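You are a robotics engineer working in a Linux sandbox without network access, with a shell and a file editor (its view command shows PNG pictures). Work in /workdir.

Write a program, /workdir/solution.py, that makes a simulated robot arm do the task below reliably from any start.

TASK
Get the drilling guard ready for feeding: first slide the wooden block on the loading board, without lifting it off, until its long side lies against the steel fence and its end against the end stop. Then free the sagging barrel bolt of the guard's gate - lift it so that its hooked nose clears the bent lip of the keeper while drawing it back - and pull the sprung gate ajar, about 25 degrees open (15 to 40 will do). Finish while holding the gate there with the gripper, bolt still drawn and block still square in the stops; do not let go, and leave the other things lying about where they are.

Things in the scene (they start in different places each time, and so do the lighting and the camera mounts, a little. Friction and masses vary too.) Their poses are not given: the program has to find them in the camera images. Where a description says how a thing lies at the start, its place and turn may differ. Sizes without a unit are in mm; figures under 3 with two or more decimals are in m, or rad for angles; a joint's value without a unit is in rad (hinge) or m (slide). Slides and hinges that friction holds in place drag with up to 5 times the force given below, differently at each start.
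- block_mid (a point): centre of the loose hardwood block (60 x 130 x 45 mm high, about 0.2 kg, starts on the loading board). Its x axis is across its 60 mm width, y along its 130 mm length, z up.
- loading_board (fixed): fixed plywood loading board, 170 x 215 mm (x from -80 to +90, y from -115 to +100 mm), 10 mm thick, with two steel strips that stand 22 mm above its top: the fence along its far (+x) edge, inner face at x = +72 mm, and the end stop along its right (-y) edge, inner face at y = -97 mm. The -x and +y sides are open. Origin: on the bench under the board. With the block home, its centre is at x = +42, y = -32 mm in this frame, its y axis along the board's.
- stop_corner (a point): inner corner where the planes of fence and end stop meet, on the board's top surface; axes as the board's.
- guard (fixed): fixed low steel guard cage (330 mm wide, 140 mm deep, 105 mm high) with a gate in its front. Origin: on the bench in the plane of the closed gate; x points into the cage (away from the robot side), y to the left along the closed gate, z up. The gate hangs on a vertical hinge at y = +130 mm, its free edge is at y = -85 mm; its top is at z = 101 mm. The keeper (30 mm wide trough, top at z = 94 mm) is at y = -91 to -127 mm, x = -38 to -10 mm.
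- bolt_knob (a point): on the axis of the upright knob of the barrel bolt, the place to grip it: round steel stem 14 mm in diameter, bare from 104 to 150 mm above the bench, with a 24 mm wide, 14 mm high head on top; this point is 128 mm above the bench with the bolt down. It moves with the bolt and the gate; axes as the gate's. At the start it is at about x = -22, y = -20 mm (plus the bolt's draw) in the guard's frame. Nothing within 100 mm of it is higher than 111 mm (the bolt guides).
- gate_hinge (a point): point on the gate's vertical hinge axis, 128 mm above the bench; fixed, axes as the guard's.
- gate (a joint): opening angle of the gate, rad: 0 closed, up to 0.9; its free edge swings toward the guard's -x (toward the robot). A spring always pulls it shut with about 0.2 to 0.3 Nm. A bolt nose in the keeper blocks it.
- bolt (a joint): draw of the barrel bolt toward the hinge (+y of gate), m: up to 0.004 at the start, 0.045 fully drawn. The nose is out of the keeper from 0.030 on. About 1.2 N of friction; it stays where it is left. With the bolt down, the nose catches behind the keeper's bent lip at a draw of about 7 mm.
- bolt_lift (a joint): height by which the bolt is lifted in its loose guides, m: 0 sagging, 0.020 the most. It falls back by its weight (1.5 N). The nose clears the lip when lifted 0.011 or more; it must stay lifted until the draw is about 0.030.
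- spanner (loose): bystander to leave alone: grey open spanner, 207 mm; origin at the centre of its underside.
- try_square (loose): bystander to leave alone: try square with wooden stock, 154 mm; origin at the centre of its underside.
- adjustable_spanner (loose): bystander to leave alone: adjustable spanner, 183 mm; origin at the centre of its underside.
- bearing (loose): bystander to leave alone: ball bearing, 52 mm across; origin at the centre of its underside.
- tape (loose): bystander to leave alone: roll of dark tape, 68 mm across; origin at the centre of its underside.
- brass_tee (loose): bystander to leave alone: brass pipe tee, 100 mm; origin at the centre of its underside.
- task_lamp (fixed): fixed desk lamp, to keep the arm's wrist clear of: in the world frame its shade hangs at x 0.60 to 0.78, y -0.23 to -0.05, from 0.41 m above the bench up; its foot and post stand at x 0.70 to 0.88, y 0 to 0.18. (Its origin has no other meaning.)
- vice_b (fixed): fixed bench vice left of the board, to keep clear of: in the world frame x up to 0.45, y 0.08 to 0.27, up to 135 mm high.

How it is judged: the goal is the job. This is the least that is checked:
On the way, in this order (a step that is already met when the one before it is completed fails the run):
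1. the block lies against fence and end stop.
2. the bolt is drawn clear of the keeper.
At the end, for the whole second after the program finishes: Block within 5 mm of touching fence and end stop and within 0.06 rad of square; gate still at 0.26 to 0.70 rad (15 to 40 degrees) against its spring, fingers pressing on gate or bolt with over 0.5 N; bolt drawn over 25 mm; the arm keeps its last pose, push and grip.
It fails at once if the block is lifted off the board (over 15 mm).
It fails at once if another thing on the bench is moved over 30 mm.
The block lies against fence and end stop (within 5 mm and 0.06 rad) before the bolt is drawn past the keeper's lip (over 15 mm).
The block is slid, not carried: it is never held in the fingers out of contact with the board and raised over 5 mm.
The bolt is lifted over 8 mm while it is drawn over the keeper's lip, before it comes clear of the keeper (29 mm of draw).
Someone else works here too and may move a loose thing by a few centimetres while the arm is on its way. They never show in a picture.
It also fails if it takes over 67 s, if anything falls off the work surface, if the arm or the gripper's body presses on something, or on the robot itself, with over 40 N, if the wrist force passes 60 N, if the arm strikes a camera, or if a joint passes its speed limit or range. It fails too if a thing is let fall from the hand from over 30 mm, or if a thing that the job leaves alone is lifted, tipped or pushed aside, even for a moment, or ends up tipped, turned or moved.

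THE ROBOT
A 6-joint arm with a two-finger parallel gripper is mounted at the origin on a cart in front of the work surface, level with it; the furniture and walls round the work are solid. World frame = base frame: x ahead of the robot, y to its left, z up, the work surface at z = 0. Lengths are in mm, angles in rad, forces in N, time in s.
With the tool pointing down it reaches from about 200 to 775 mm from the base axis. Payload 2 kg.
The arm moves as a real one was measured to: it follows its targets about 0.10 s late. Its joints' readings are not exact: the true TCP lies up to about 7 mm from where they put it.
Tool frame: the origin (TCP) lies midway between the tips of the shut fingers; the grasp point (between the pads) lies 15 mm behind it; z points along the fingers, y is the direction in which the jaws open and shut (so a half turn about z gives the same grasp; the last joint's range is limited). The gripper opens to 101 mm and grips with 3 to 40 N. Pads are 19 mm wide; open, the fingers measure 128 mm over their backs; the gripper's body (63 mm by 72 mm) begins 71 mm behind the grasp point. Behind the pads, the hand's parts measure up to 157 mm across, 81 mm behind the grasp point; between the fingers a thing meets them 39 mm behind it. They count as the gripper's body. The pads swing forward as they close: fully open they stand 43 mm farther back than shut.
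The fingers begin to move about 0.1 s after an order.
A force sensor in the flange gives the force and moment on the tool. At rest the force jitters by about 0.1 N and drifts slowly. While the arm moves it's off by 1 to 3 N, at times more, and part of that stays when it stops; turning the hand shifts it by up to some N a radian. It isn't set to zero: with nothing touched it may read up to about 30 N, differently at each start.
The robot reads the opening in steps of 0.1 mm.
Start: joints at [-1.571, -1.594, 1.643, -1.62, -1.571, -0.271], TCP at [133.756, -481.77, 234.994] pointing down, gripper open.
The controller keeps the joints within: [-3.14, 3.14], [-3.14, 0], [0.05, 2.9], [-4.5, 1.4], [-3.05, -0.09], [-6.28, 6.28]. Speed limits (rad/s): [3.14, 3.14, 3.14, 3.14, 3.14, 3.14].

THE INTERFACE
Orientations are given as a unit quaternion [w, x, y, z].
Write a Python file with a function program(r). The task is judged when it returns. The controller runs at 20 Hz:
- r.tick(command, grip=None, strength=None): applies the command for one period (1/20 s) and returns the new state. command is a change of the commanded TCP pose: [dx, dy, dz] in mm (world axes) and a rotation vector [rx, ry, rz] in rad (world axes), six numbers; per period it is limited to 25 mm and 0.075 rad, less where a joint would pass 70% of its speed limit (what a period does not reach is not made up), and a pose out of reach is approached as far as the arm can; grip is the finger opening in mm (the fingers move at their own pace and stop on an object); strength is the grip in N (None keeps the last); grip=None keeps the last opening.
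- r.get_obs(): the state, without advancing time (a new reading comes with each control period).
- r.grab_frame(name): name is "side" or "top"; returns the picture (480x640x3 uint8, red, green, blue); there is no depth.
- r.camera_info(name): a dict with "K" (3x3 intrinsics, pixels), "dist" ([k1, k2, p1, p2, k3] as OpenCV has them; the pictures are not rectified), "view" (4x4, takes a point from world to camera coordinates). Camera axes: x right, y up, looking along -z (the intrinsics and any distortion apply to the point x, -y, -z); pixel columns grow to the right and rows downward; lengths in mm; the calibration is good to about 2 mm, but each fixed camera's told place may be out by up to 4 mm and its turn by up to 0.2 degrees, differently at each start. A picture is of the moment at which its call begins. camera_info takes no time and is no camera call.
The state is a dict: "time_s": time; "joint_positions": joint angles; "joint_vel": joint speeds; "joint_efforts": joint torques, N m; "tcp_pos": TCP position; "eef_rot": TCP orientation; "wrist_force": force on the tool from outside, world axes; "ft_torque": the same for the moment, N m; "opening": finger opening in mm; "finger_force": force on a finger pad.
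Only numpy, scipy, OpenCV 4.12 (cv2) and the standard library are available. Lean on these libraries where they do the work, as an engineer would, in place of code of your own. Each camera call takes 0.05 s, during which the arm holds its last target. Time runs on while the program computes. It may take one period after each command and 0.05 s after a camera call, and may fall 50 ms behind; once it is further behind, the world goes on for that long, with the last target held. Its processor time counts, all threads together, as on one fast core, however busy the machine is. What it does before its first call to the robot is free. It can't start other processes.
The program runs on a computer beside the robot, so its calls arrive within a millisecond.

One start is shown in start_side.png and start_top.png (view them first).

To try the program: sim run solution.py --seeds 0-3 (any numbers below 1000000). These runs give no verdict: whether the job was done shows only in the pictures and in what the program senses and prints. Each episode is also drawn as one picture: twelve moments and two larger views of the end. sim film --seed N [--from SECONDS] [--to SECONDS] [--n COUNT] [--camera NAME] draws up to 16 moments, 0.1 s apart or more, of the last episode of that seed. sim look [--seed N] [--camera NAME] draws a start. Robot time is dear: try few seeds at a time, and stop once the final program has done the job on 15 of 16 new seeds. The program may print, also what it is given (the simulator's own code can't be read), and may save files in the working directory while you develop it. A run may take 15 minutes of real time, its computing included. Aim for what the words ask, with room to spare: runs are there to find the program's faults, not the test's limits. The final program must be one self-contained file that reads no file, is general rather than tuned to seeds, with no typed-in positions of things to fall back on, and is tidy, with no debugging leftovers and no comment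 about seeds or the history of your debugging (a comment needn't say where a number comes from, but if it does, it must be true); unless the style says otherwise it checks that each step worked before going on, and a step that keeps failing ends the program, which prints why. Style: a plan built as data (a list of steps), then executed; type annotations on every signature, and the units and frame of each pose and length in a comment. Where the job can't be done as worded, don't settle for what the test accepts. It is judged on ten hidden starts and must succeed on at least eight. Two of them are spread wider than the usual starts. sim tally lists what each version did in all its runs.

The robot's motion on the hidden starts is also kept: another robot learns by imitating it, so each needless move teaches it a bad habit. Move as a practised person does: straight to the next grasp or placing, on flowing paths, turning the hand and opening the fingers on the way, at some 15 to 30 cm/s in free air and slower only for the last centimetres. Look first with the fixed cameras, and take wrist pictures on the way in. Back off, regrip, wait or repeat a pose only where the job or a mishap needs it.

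View /workdir/start_side.png

View /workdir/start_top.png

```bash
cd /workdir; ls -la; sim --help; sim run --help; sim look --help; sim film --help; python3 -c "import matplotlib" ; nproc
```

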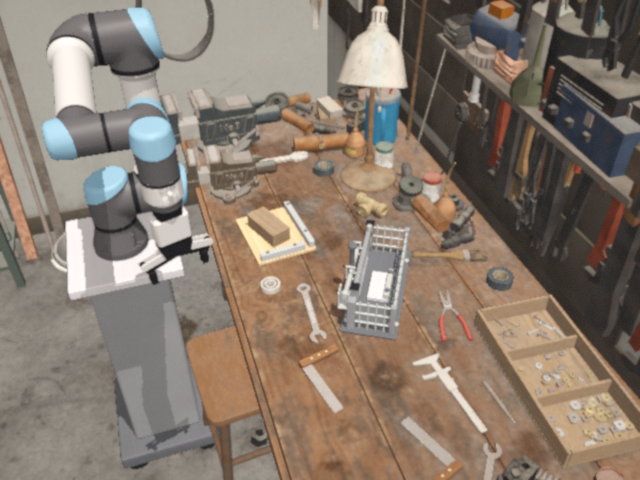

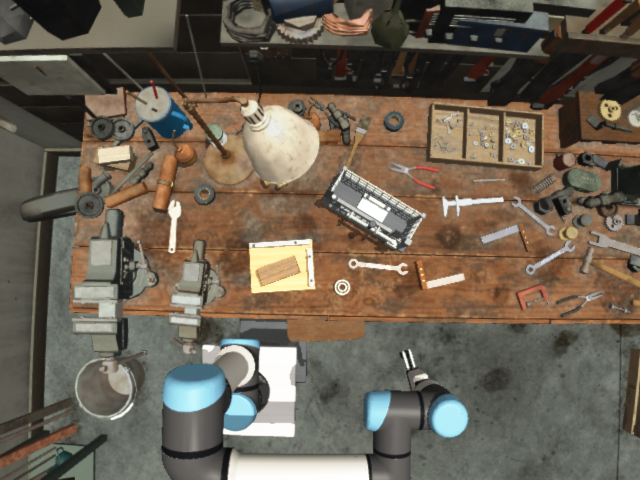

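```text
total 920
drwxr-xr-x  3 agent agent   4096 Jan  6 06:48 .
drwxr-xr-x 23 root  root    4096 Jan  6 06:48 ..
drwxr-xr-x  2 agent agent   4096 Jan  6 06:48 pics
-rw-r--r--  1 agent agent 466384 Jan  1  1970 start_side.png
-rw-r--r--  1 agent agent 459373 Jan  1  1970 start_top.png
usage: sim [-h] {run,look,film,tally} ...

positional arguments:
  {run,look,film,tally}

options:
  -h, --help            show this help message and exit
usage: sim run [-h] [--seeds SEEDS] [--film] program

positional arguments:
  program

options:
  -h, --help     show this help message and exit
  --seeds SEEDS
  --film
usage: sim look [-h] [--seed SEED] [--camera CAMERA]

options:
  -h, --help       show this help message and exit
  --seed SEED
  --camera CAMERA
usage: sim film [-h] [--seed SEED] [--from START] [--to STOP] [--n N]
                [--camera CAMERA]

options:
  -h, --help       show this help message and exit
  --seed SEED
  --from START
  --to STOP
  --n N
  --camera CAMERA
4
Traceback (most recent call last):
  File "<string>", line 1, in <module>
    import matplotlib
ModuleNotFoundError: No module named 'matplotlib'
```

```bash
cd /workdir; mkdir -p d; cat > grab.py <<'E'
import numpy as np, cv2, pickle, time, os
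def program(r):
    o=r.get_obs()
    d={'obs':o}
    for n in('side','top'):
        d[n]=[r.grab_frame(n) for _ in range(3)]; d[n+'_i']=r.camera_info(n)
    k=len(os.listdir('d'))
    pickle.dump(d,open('d/s_%d.pkl'%(int(d['top'][0].sum())),'wb'))
    print(int(d['top'][0].sum()))
    print(o); print(d['side_i'],d['top_i'])
E
sim run grab.py --seeds 0-1; ls d pics; sim look --seed 2; sim tally
```

```text
seed 0: ran (1.6 s)
  peaks (forces smoothed over 0.04 s; joint_speed as a share of its limit): {'wrist_N': 0.03, 'joint_speed': 0.0}
  printed:
    105841056
    {'time_s': 0.0, 'joint_positions': array([-1.571316, -1.5939  ,  1.643424, -1.6203  , -1.5708  , -0.271332]), 'joint_vel': array([ 0.00048393, -0.00028584, -0.00071673, -0.00022485, -0.00068415,
            0.00024298]), 'joint_efforts': array([ 1.57977102e-02, -2.15133441e+01, -2.24816875e+01, -2.39908530e+00,
            6.14628756e-03,  7.85830091e-03]), 'tcp_pos': array([ 133.74843323, -481.76398742,  234.98207091]), 'eef_rot': array([-6.98344527e-06,  7.96088640e-01, -6.05180037e-01, -7.60915559e-06]), 'wrist_force': array([ 2.95984588,  5.52930239, -9.25140521]), 'ft_torque': array([ 0.18500318, -0.01082378,  0.0541196 ]), 'finger_force': 0.0, 'opening': 100.82500000000002}
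    {'K': array([[637.41477507,   0.        , 317.70275048],
           [  0.        , 637.41477507, 241.29986575],
           [  0.        ,   0.        ,   1.        ]]), 'dist': array([0.05651125, 0.        , 0.        , 0.        , 0.        ]), 'view': array([[ 9.46252775e-01, -3.22969739e-01, -1.72114431e-02,
            -5.56934201e+02],
           [ 2.21659778e-01,  6.08838049e-01,  7.61697560e-01,
            -9.76497336e+00],
           [-2.35526281e-01, -7.24573514e-01,  6.47704094e-01,
            -1.82865644e+03],
           [ 0.00000000e+00,  0.00000000e+00,  0.00000000e+00,
             1.00000000e+00]])} {'K': array([[404.12608658,   0.        , 319.59677745],
           [  0.        , 404.12608658, 243.64302277],
           [  0.        ,   0.        ,   1.        ]]), 'dist': array([-0.07278883,  0.        ,  0.        ,  0.        ,  0.        ]), 'view': array([[ 4.08950443e-03, -9.99989794e-01,  1.92037553e-03,
            -2.16284897e+02],
           [ 9.95139290e-01,  4.25860663e-03,  9.83852522e-02,
            -5.27490238e+02],
           [-9.83924262e-02,  1.50869422e-03,  9.95146549e-01,
            -1.31739747e+03],
           [ 0.00000000e+00,  0.00000000e+00,  0.00000000e+00,
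             1.00000000e+00]])}
seed 1: ran (1.6 s)
  peaks (forces smoothed over 0.04 s; joint_speed as a share of its limit): {'wrist_N': 0.03, 'joint_speed': 0.0}
  printed:
    99568502
    {'time_s': 0.0, 'joint_positions': array([-1.571292, -1.593888,  1.6434  , -1.620312, -1.5708  , -0.271296]), 'joint_vel': array([-1.05021048e-04,  1.29325042e-04, -5.91113340e-04,  9.41618446e-05,
            9.54704969e-04,  9.86097957e-04]), 'joint_efforts': array([ 2.00761492e-02, -2.15392158e+01, -2.24719226e+01, -2.39615531e+00,
            2.79482607e-02,  1.83393064e-02]), 'tcp_pos': array([ 133.75998892, -481.77411274,  234.98928687]), 'eef_rot': array([ 2.57340163e-06,  7.96085009e-01, -6.05184814e-01, -3.51883395e-07]), 'wrist_force': array([ 0.77933291, -5.3849819 , -2.38866867]), 'ft_torque': array([0.02432675, 0.00416585, 0.0191127 ]), 'finger_force': 0.0, 'opening': 100.82500000000002}
    {'K': array([[637.41477507,   0.        , 317.70275048],
           [  0.        , 637.41477507, 241.29986575],
           [  0.        ,   0.        ,   1.        ]]), 'dist': array([0.05651125, 0.        , 0.        , 0.        , 0.        ]), 'view': array([[ 9.51411068e-01, -3.07826253e-01, -7.74446177e-03,
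            -5.60832368e+02],
           [ 2.10517427e-01,  6.31888425e-01,  7.45921867e-01,
             2.04310863e+01],
           [-2.24720698e-01, -7.11308665e-01,  6.65988432e-01,
            -1.83911022e+03],
           [ 0.00000000e+00,  0.00000000e+00,  0.00000000e+00,
             1.00000000e+00]])} {'K': array([[404.12608658,   0.        , 319.59677745],
           [  0.        , 404.12608658, 243.64302277],
           [  0.        ,   0.        ,   1.        ]]), 'dist': array([-0.07278883,  0.        ,  0.        ,  0.        ,  0.        ]), 'view': array([[-1.93440145e-02, -9.99791984e-01,  6.46516468e-03,
            -2.24535778e+02],
           [ 9.97094264e-01, -1.88144765e-02,  7.38176375e-02,
            -5.01908800e+02],
           [-7.36806436e-02,  7.87430807e-03,  9.97250800e-01,
            -1.32556324e+03],
           [ 0.00000000e+00,  0.00000000e+00,  0.00000000e+00,
             1.00000000e+00]])}
2 run
d:
s_105841056.pkl
s_99568502.pkl

pics:
picture: /workdir/pics/look_1.png
version 1, grab.py: 2 runs, on seeds 0-1; peak wrist force 0 N, highest fall 0 mm, largest shift of a thing to be left alone 0 mm
The program as it stands hasn't run.
```

```bash
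cd /workdir; sed -i '/print(o)/d' grab.py; sim run grab.py --seeds 2-11 | grep -v peaks | tr '\n' ' '; ls pics
```

View /workdir/pics/look_1.png

```text
seed 2: ran (1.6 s)   printed:     104399504 seed 3: ran (1.6 s)   printed:     103399116 seed 4: ran (1.6 s)   printed:     106171672 seed 5: ran (1.6 s)   printed:     101943627 seed 6: ran (1.6 s)   printed:     91582903 seed 7: ran (1.6 s)   printed:     89639694 seed 8: ran (1.6 s)   printed:     103140143 seed 9: ran (1.6 s)   printed:     101940850 seed 10: ran (1.6 s)   printed:     111850774 seed 11: ran (1.6 s)   printed:     101746974 10 run look_1.png
```

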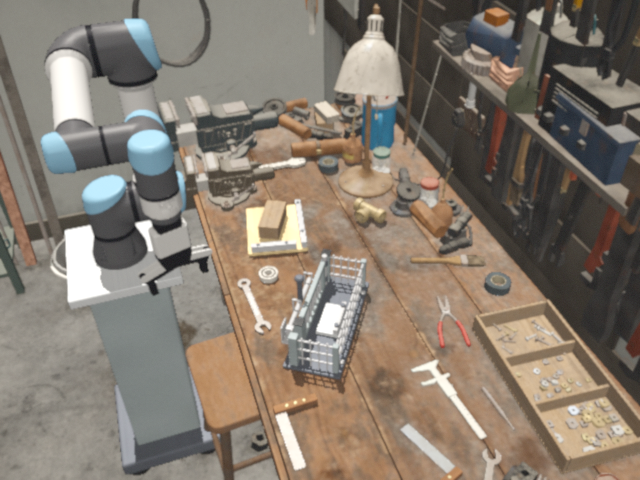

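```bash
cd /workdir; i=0; for s in 105841056 99568502 104399504 103399116 106171672 101943627 91582903 89639694 103140143 101940850 111850774 101746974; do mv d/s_$s.pkl d/$i.pkl; i=$((i+1)); done
cat > lib.py <<'E'
import numpy as np, cv2, pickle
def load(i): return pickle.load(open(f'd/{i}.pkl','rb'))
def proj(ci,P):
    P=np.asarray(P,float); V=ci['view']; c=P@V[:3,:3].T+V[:3,3]
    x=c[...,0]/-c[...,2]; y=c[...,1]/c[...,2]; k=1+ci['dist'][0]*(x*x+y*y); K=ci['K']
    return np.stack([K[0,0]*x*k+K[0,2],K[1,1]*y*k+K[1,2]],-1)
def save(n,im): cv2.imwrite(n,np.ascontiguousarray(np.clip(im,0,255).astype(np.uint8)[...,::-1]))
def grid(ims,c): return np.vstack([np.hstack(ims[i:i+c]) for i in range(0,len(ims),c)])
E
python3 -c "
from lib import *
T=[];S=[]
for i in range(12):
    d=load(i)
    T.append(cv2.resize(np.mean(d['top'],0)[150:320,225:455],None,fx=2.4,fy=2.4,interpolation=cv2.INTER_CUBIC))
    S.append(cv2.resize(np.mean(d['side'],0)[180:390,220:440],None,fx=2.2,fy=2.2,interpolation=cv2.INTER_CUBIC))
    print(np.std(d['top'][0].astype(float)-d['top'][1]))
save('a.png',grid(T,3));save('b.png',grid(S,4))
"
```

View /workdir/a.png

View /workdir/b.png

```text
0.9075541304201327
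0.9255685086741287
0.9176490877781582
0.912704077192977
0.916994552816733
0.9306917132844346
0.9463868636069277
0.9647184349356973
0.9237356856867278
0.929782999419828
0.8942595099663724
0.9252093370549841
```

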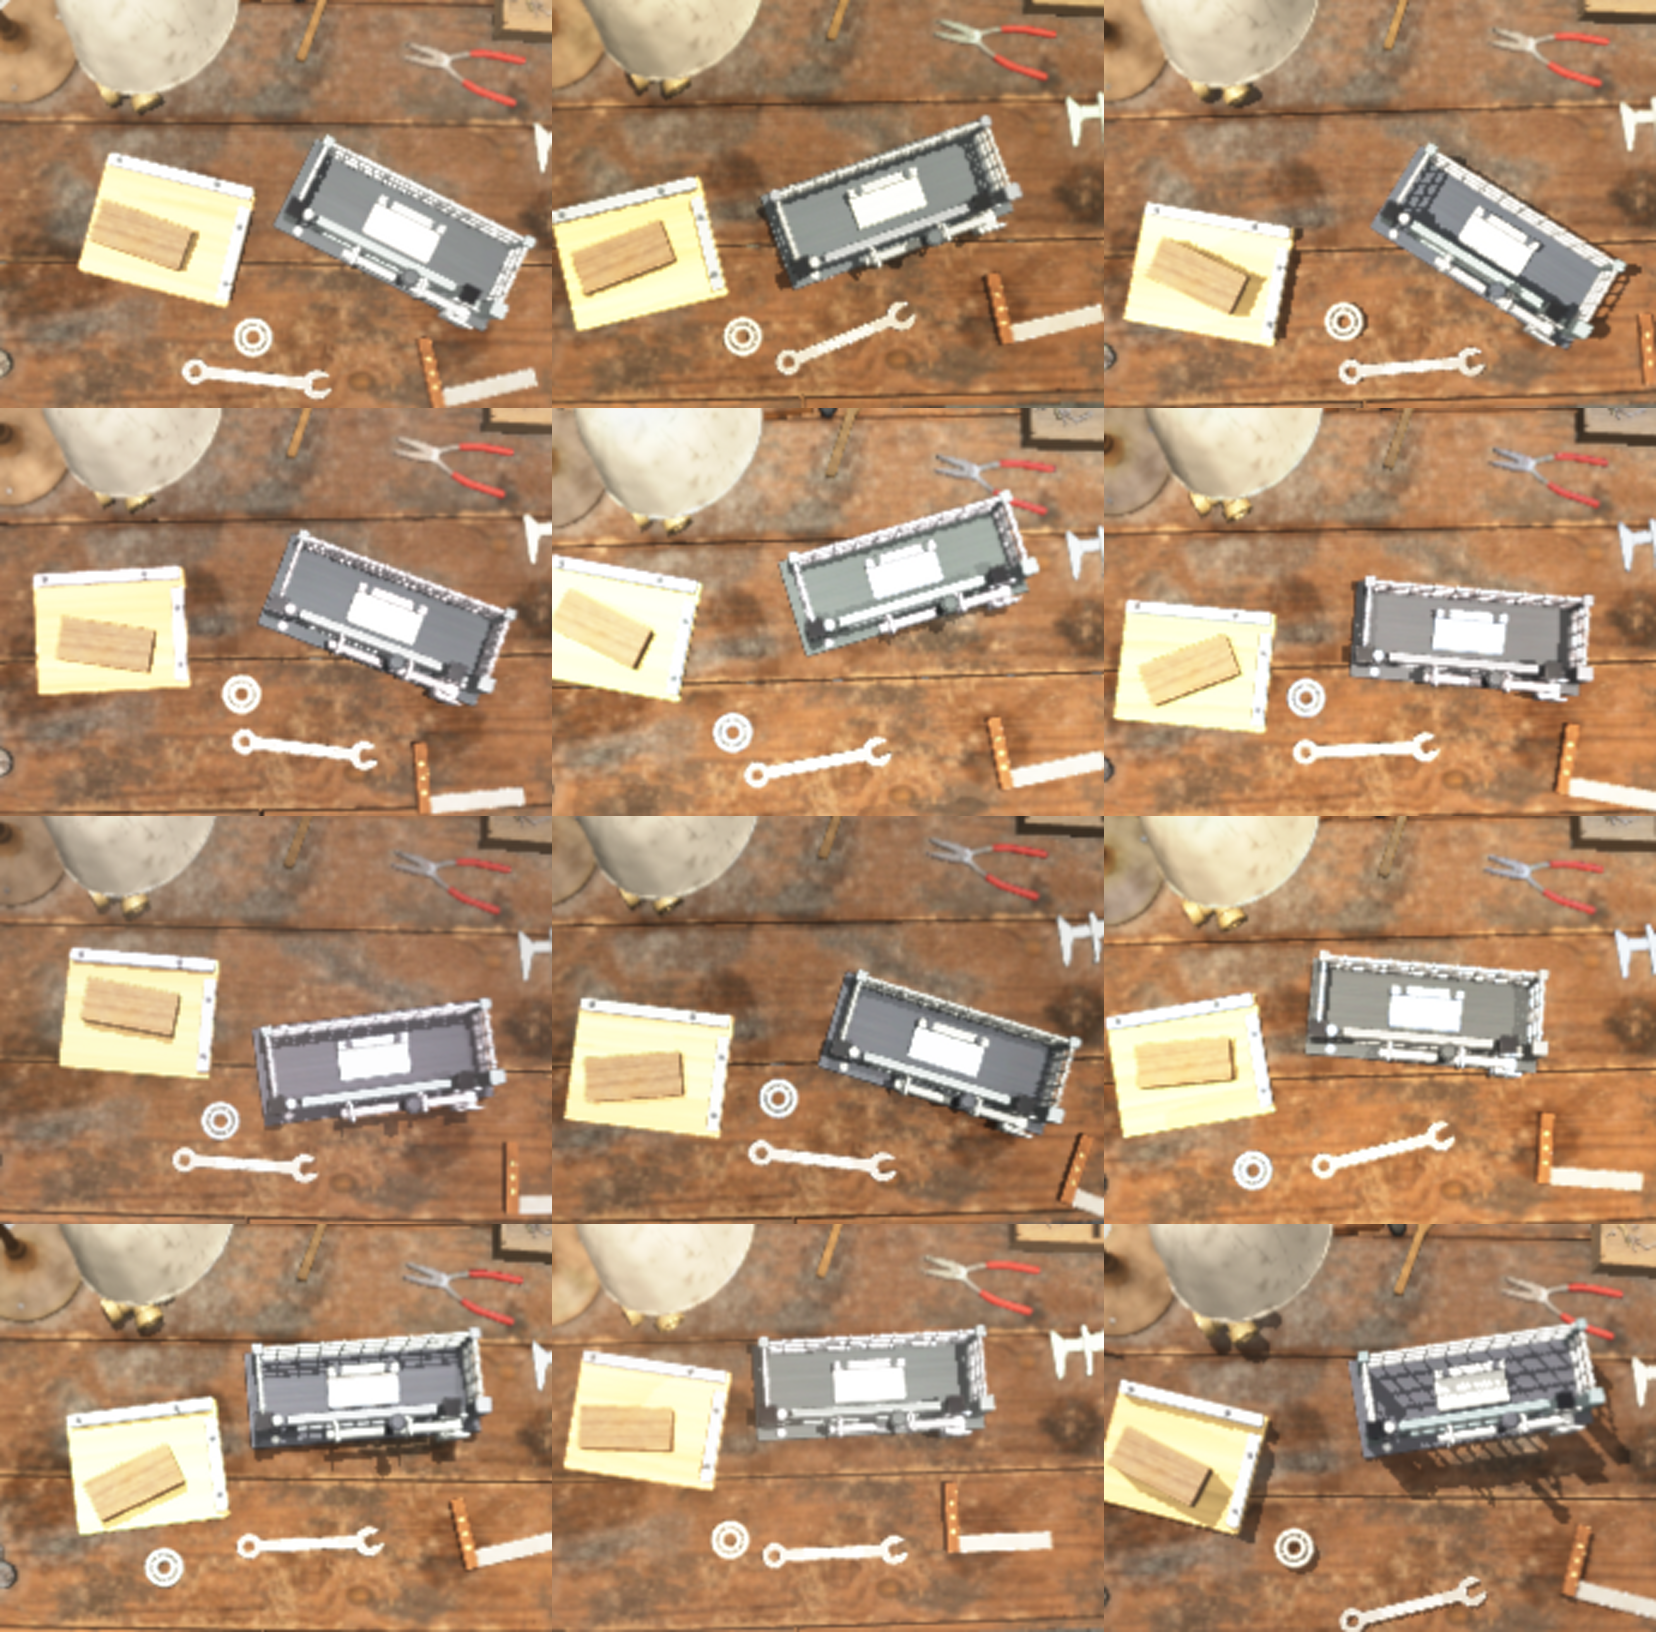

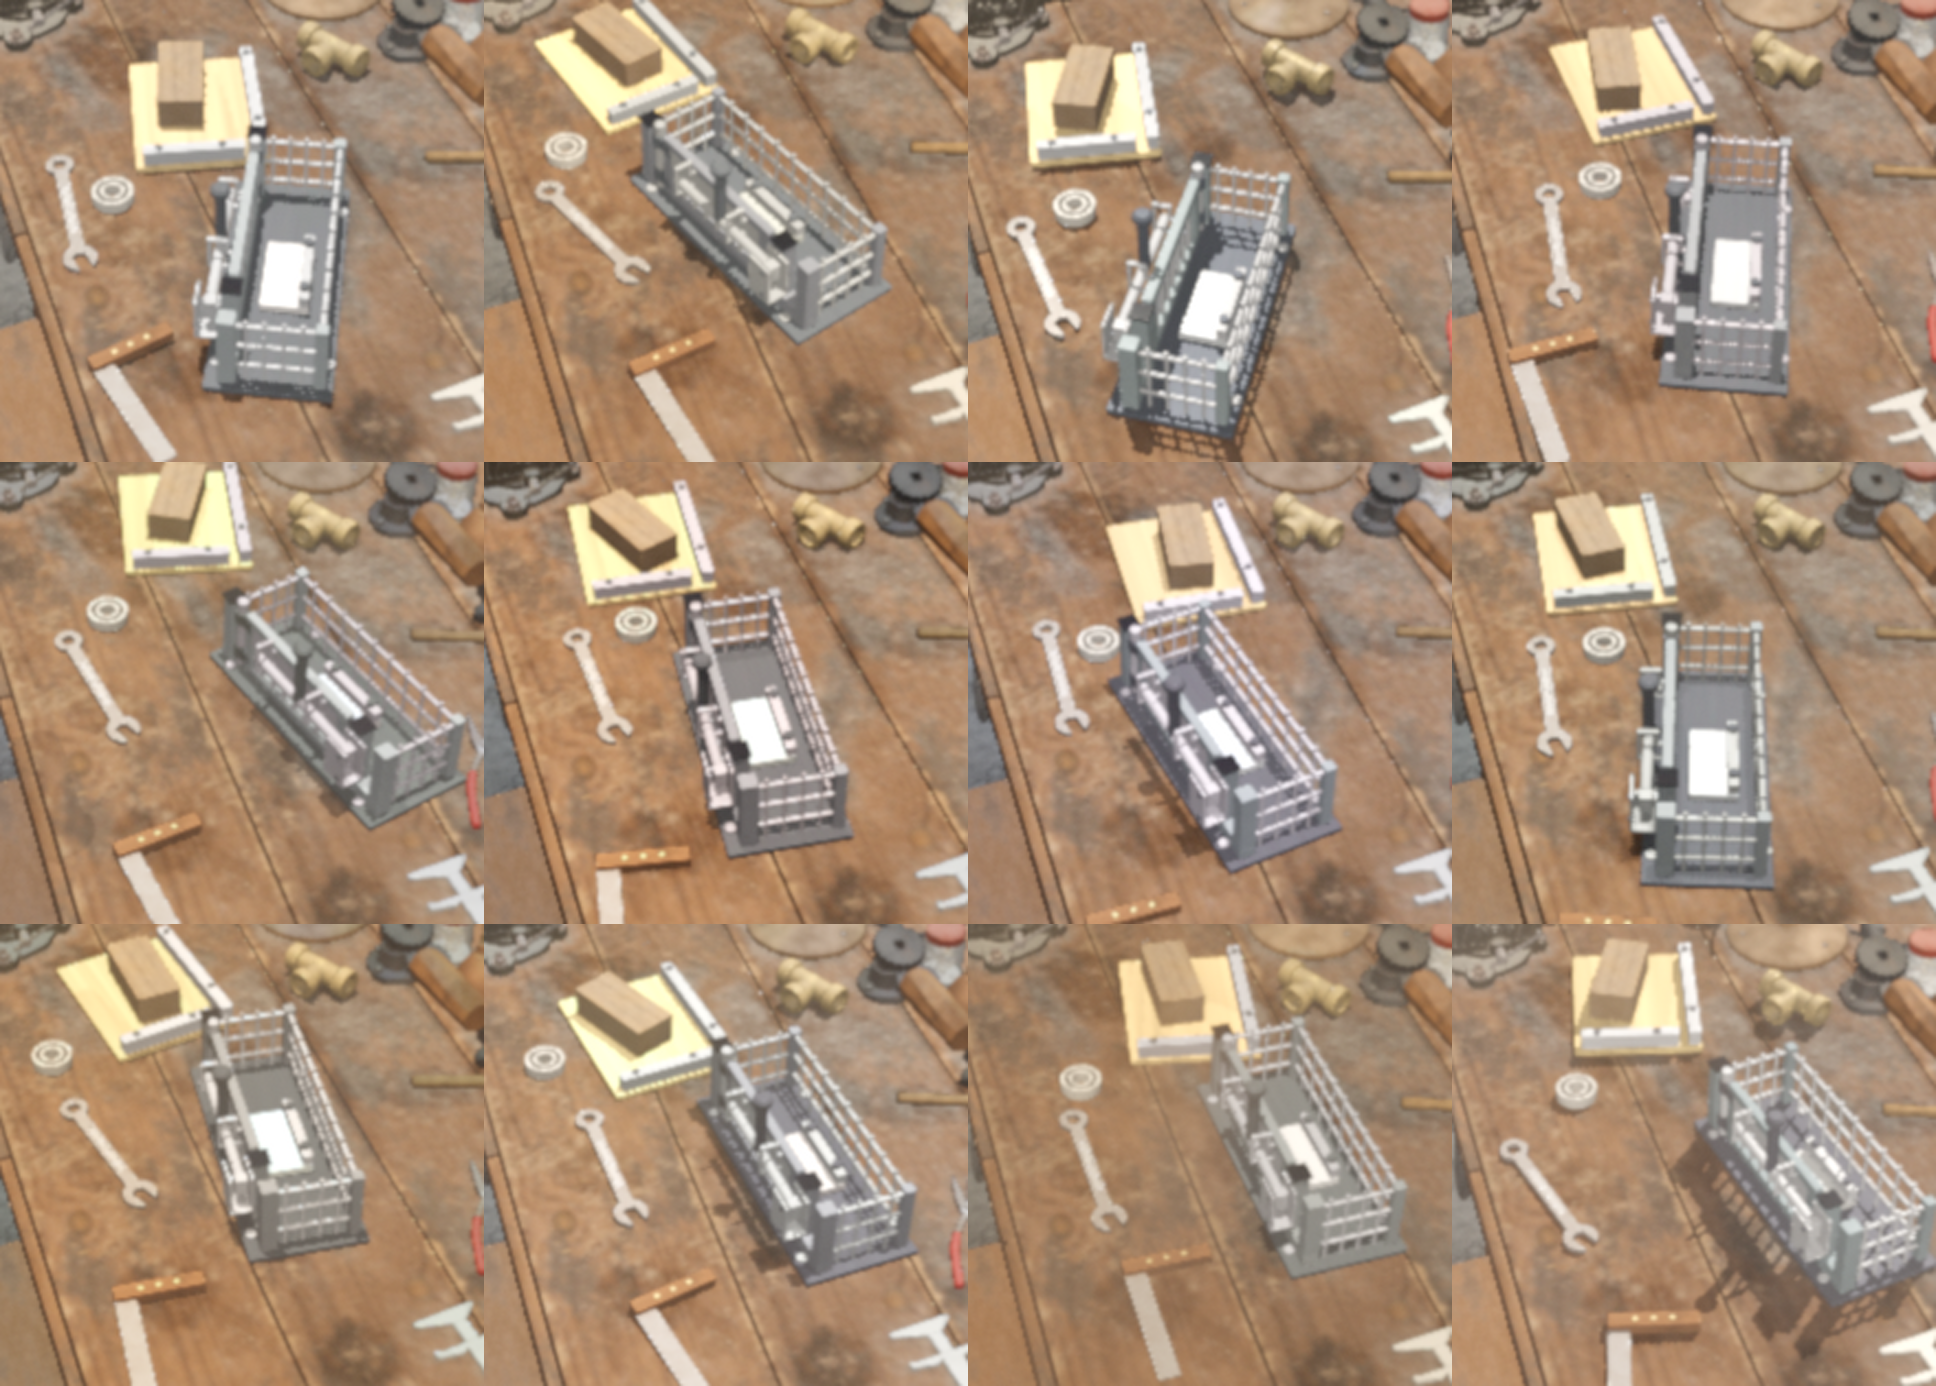

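```bash
cd /workdir; cat >> lib.py <<'E'
def W(pose,P):
    P=np.asarray(P,float); c,s=np.cos(pose[2]),np.sin(pose[2])
    return np.stack([pose[0]+c*P[...,0]-s*P[...,1],pose[1]+s*P[...,0]+c*P[...,1],P[...,2]],-1)
def ortho(im,ci,pose,xr,yr,z,res):
    xs=np.arange(xr[1],xr[0],-res); ys=np.arange(yr[1],yr[0],-res)
    X,Y=np.meshgrid(xs,ys,indexing='ij'); uv=proj(ci,W(pose,np.stack([X,Y,np.full_like(X,z)],-1))).astype(np.float32)
    return cv2.remap(im.astype(np.float32),uv[...,0],uv[...,1],cv2.INTER_CUBIC)
E
python3 -c "
from lib import *
o=[]
for i in (5,10,2,1):
    d=load(i); o.append(ortho(np.mean(d['top'],0),d['top_i'],(0,0,0),(250,700),(-700,100),100,0.85))
    print(np.linalg.inv(d['top_i']['view'])[:3,3],np.linalg.inv(d['side_i']['view'])[:3,3])
save('a.png',grid(o,2))
"
```

View /workdir/a.png

```text
[ 374.0093361  -224.45032953 1387.31282727] [  128.0510401  -1503.72206909  1190.01325269]
[ 386.46951    -226.98059108 1390.37808776] [  113.24053721 -1480.39431887  1180.80343844]
[ 382.95724718 -230.06243315 1387.05485927] [  120.52066113 -1500.00887534  1199.97612868]
[ 398.43860902 -223.49432903 1360.42038678] [  115.99489147 -1493.72412733  1205.24279207]
```

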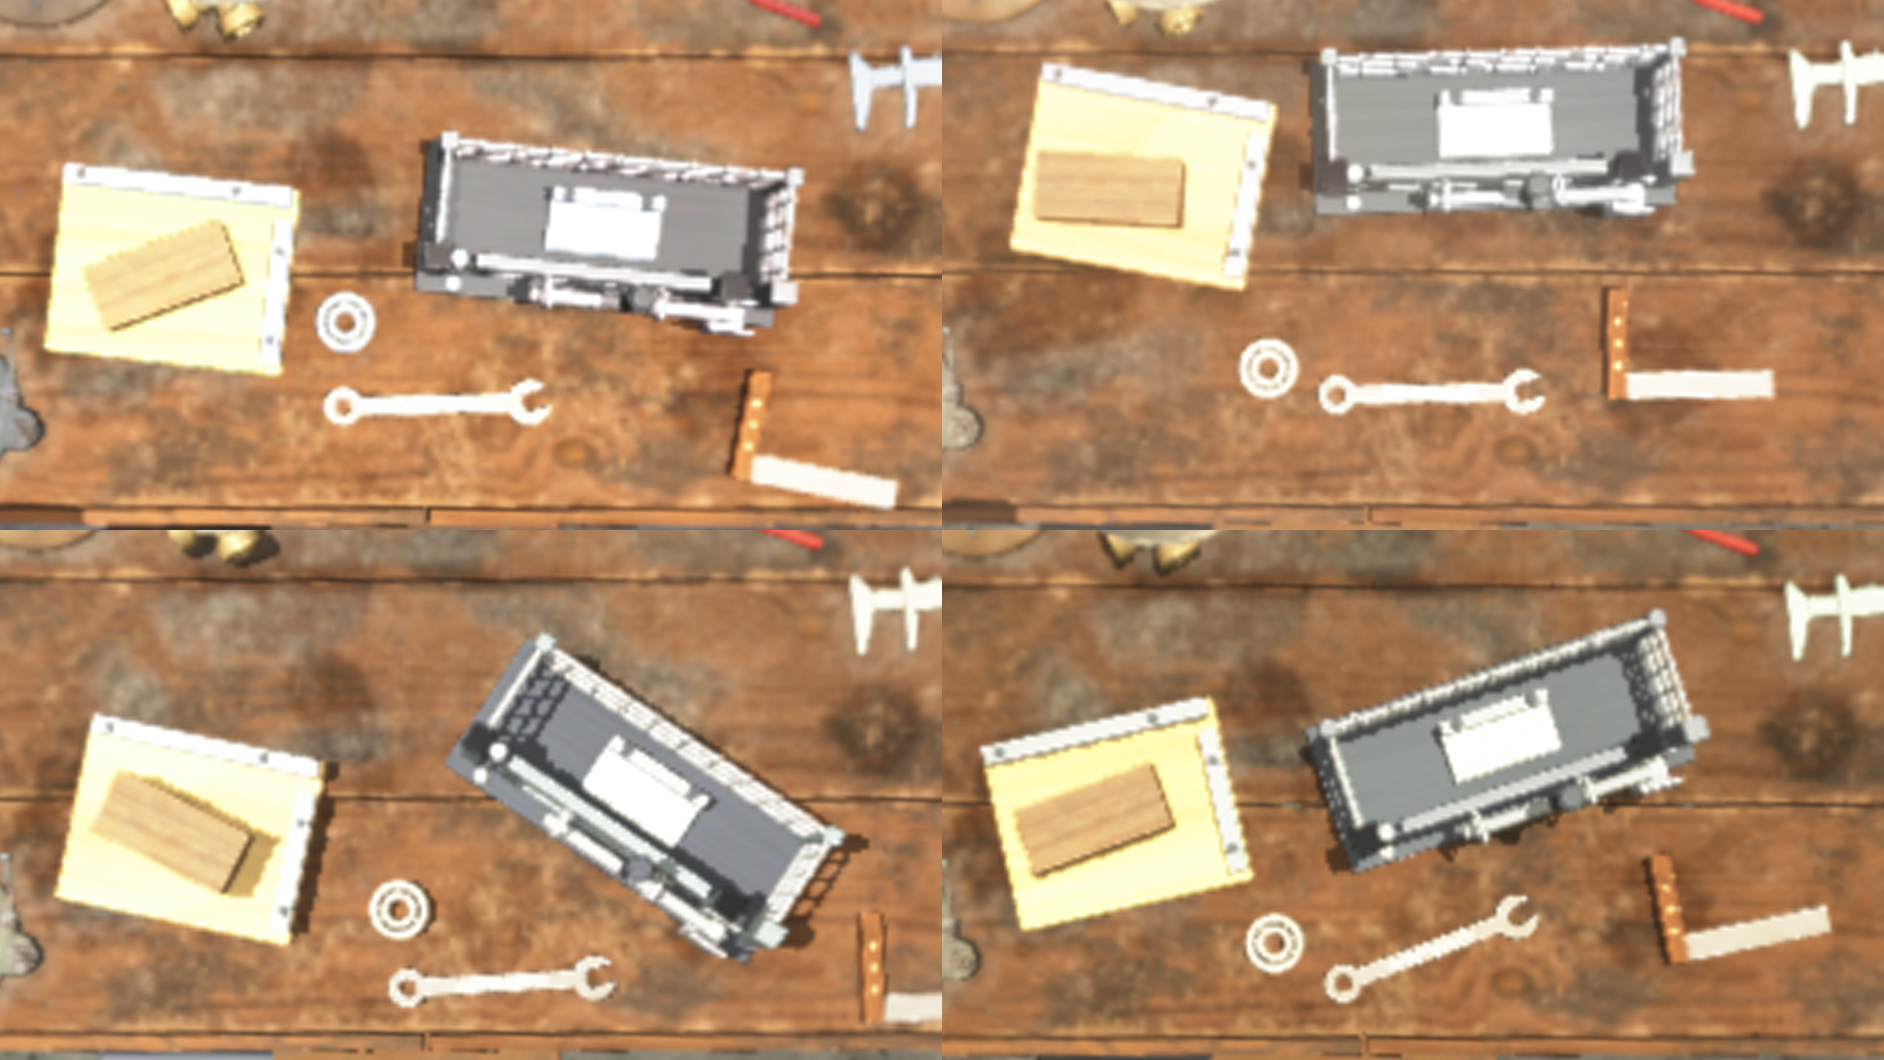

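```bash
cd /workdir; cat > al.py <<'E'
from lib import *
from scipy.optimize import minimize
D=[load(i) for i in range(12)]
for d in D: d['g']=np.mean(d['top'],0)[...,2]
def O(d,p,z=100,res=2,k='g'): return ortho(d[k],d['top_i'],p,(-60,160),(-190,190),z,res)
p5=(471.2,-420.7,np.radians(-4.2)); T=O(D[5],p5)
def ncc(a,b): a=a-a.mean();b=b-b.mean();return (a*b).sum()/np.sqrt((a*a).sum()*(b*b).sum())
P=[]
for d in D:
    best=(-1,)
    for a in np.radians(np.arange(-50,50,2)):
        big=ortho(d['g'],d['top_i'],(500,-400,a),(-260,360),(-390,390),100,2)
        m=cv2.matchTemplate(big,T,cv2.TM_CCOEFF_NORMED);_,v,_,(c,r)=cv2.minMaxLoc(m)
        if v>best[0]: best=(v,*W((500,-400,a),[200-2*r,200-2*c,0])[:2],a)
    f=minimize(lambda q:-ncc(O(d,(q[0],q[1],q[2]/100)),T),[best[1],best[2],best[3]*100],method='Powell')
    P.append((f.x[0],f.x[1],f.x[2]/100)); print(np.round(P[-1],2),f.fun)
np.save('P.npy',P)
o=[]
for z in (10,100,164):
    A=np.mean([ortho(np.mean(d['top'],0),d['top_i'],p,(-60,160),(-200,200),z,.4) for d,p in zip(D,P)],0)
    for y in range(-200,200,20): cv2.line(A,(int((200-y)/.4),0),(int((200-y)/.4),8),(255,0,0)); cv2.putText(A,str(y),(int((200-y)/.4)-12,22),0,.4,(255,255,0))
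    for x in range(-60,160,20): cv2.line(A,(0,int((160-x)/.4)),(8,int((160-x)/.4)),(255,0,0)); cv2.putText(A,str(x),(10,int((160-x)/.4)+4),0,.4,(255,255,0))
    o.append(A)
save('a.png',grid(o,1))
E
python3 al.py
```

View /workdir/a.png

```text
[ 4.8102e+02 -4.3750e+02 -4.3000e-01] -0.89315856
[ 4.8999e+02 -3.9833e+02  3.5000e-01] -0.91134375
[ 441.19 -433.62   -0.56] -0.8592699
[ 4.8959e+02 -4.3268e+02 -3.5000e-01] -0.905971
[ 5.7312e+02 -4.2507e+02  2.9000e-01] -0.87311995
[ 4.7120e+02 -4.2071e+02 -7.0000e-02] -0.99998957
[ 4.4548e+02 -4.4994e+02  1.8000e-01] -0.89873797
[ 4.4803e+02 -4.6890e+02 -2.8000e-01] -0.91332984
[ 5.1760e+02 -3.6685e+02 -8.0000e-02] -0.90939814
[ 5.6497e+02 -4.0801e+02  1.2000e-01] -0.86408716
[ 5.5953e+02 -3.8175e+02  6.0000e-02] -0.9327579
[ 5.7751e+02 -4.2605e+02  1.9000e-01] -0.8117226
```

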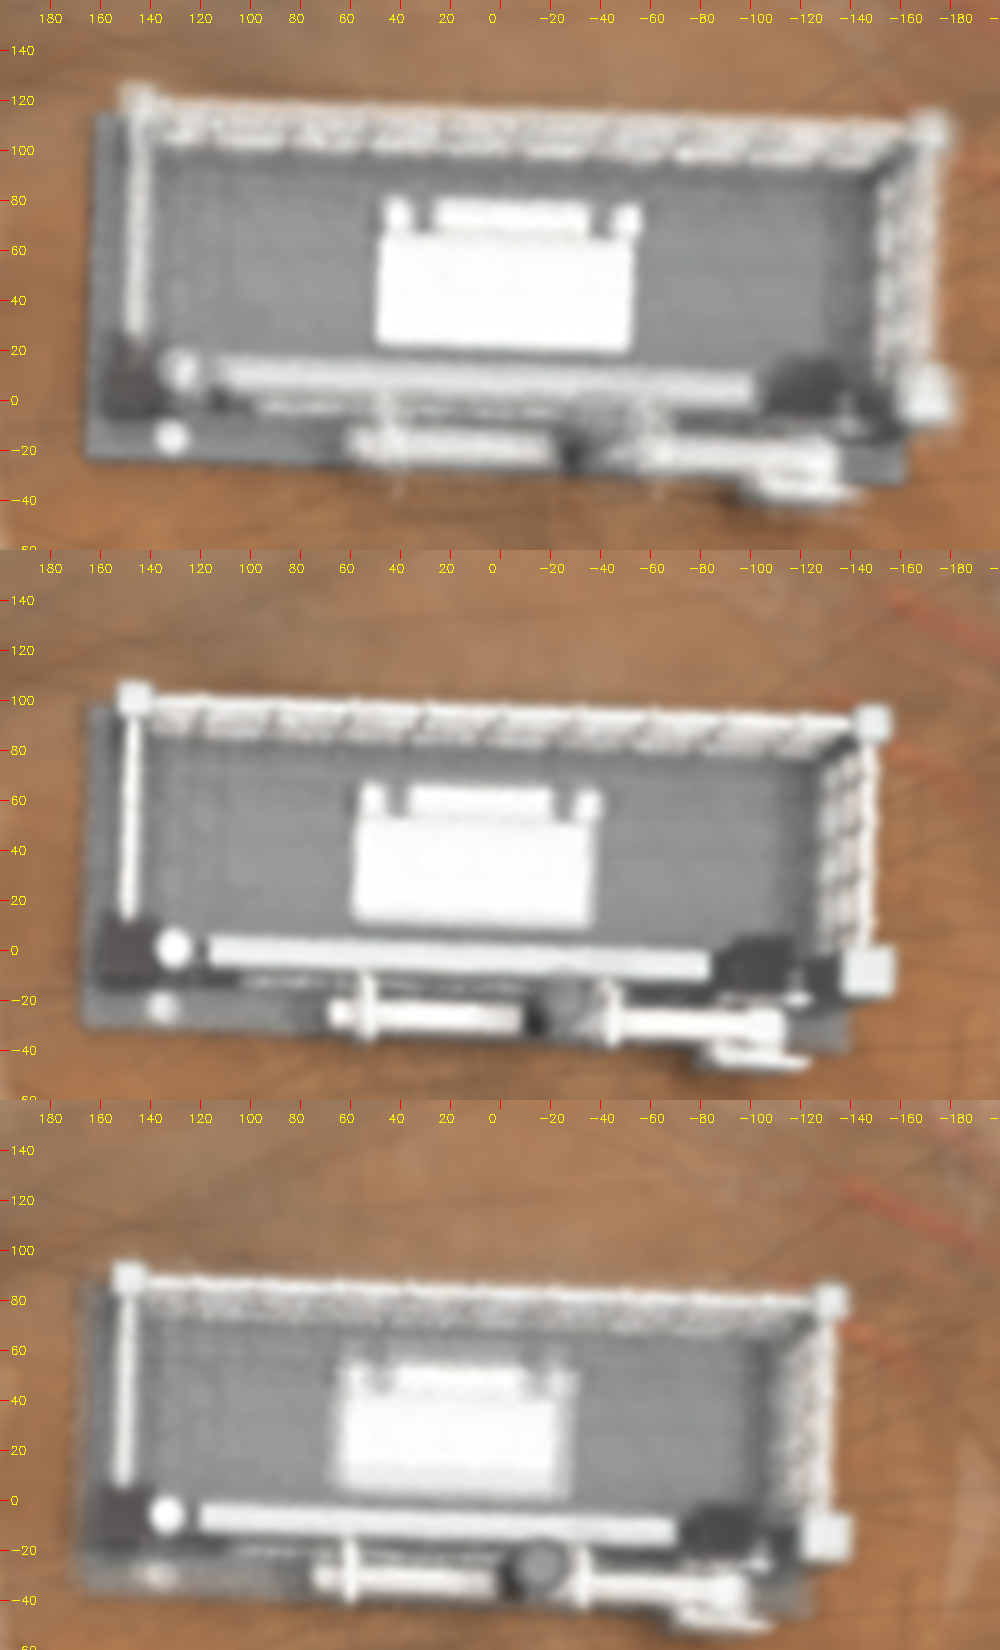

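```bash
cd /workdir; cat > al2.py <<'E'
from lib import *
D=[load(i) for i in range(12)]; P=np.load('P.npy')
Q=[]
for p in P:
    h=W(p,[0,130,0]); a=p[2]-np.radians(1.85); Q.append((*W((h[0],h[1],a),[0,-130,0])[:2],a))
np.save('Q.npy',Q)
def ax(A,x1,y1,res):
    for y in range(-200,200,20): cv2.line(A,(int((y1-y)/res),0),(int((y1-y)/res),8),(255,0,0)); cv2.putText(A,str(y),(int((y1-y)/res)-12,22),0,.4,(255,255,0))
    for x in range(-100,160,20): cv2.line(A,(0,int((x1-x)/res)),(8,int((x1-x)/res)),(255,0,0)); cv2.putText(A,str(x),(10,int((x1-x)/res)+4),0,.4,(255,255,0))
    return A
o=[ax(np.mean([ortho(np.mean(d['top'],0),d['top_i'],p,(-60,140),(-180,180),z,.25) for d,p in zip(D,Q)],0),140,180,.25) for z in (101,)]
save('a.png',grid(o,1))
o=[]
for d in D:
    for n in('top','side'):
        im=ortho(d[n][0],d[n+'_i'],(0,0,0),(300,700),(-200,200),55,1.3); 
        g=(im[...,1]/im[...,0]-.65)/.35*255
        o+= [im,np.dstack([g]*3)]
save('b.png',grid([o[i] for k in (0,2,4,6,9,10,11) for i in range(4*k,4*k+4)],4))
E
python3 al2.py
```

View /workdir/a.png

View /workdir/b.png

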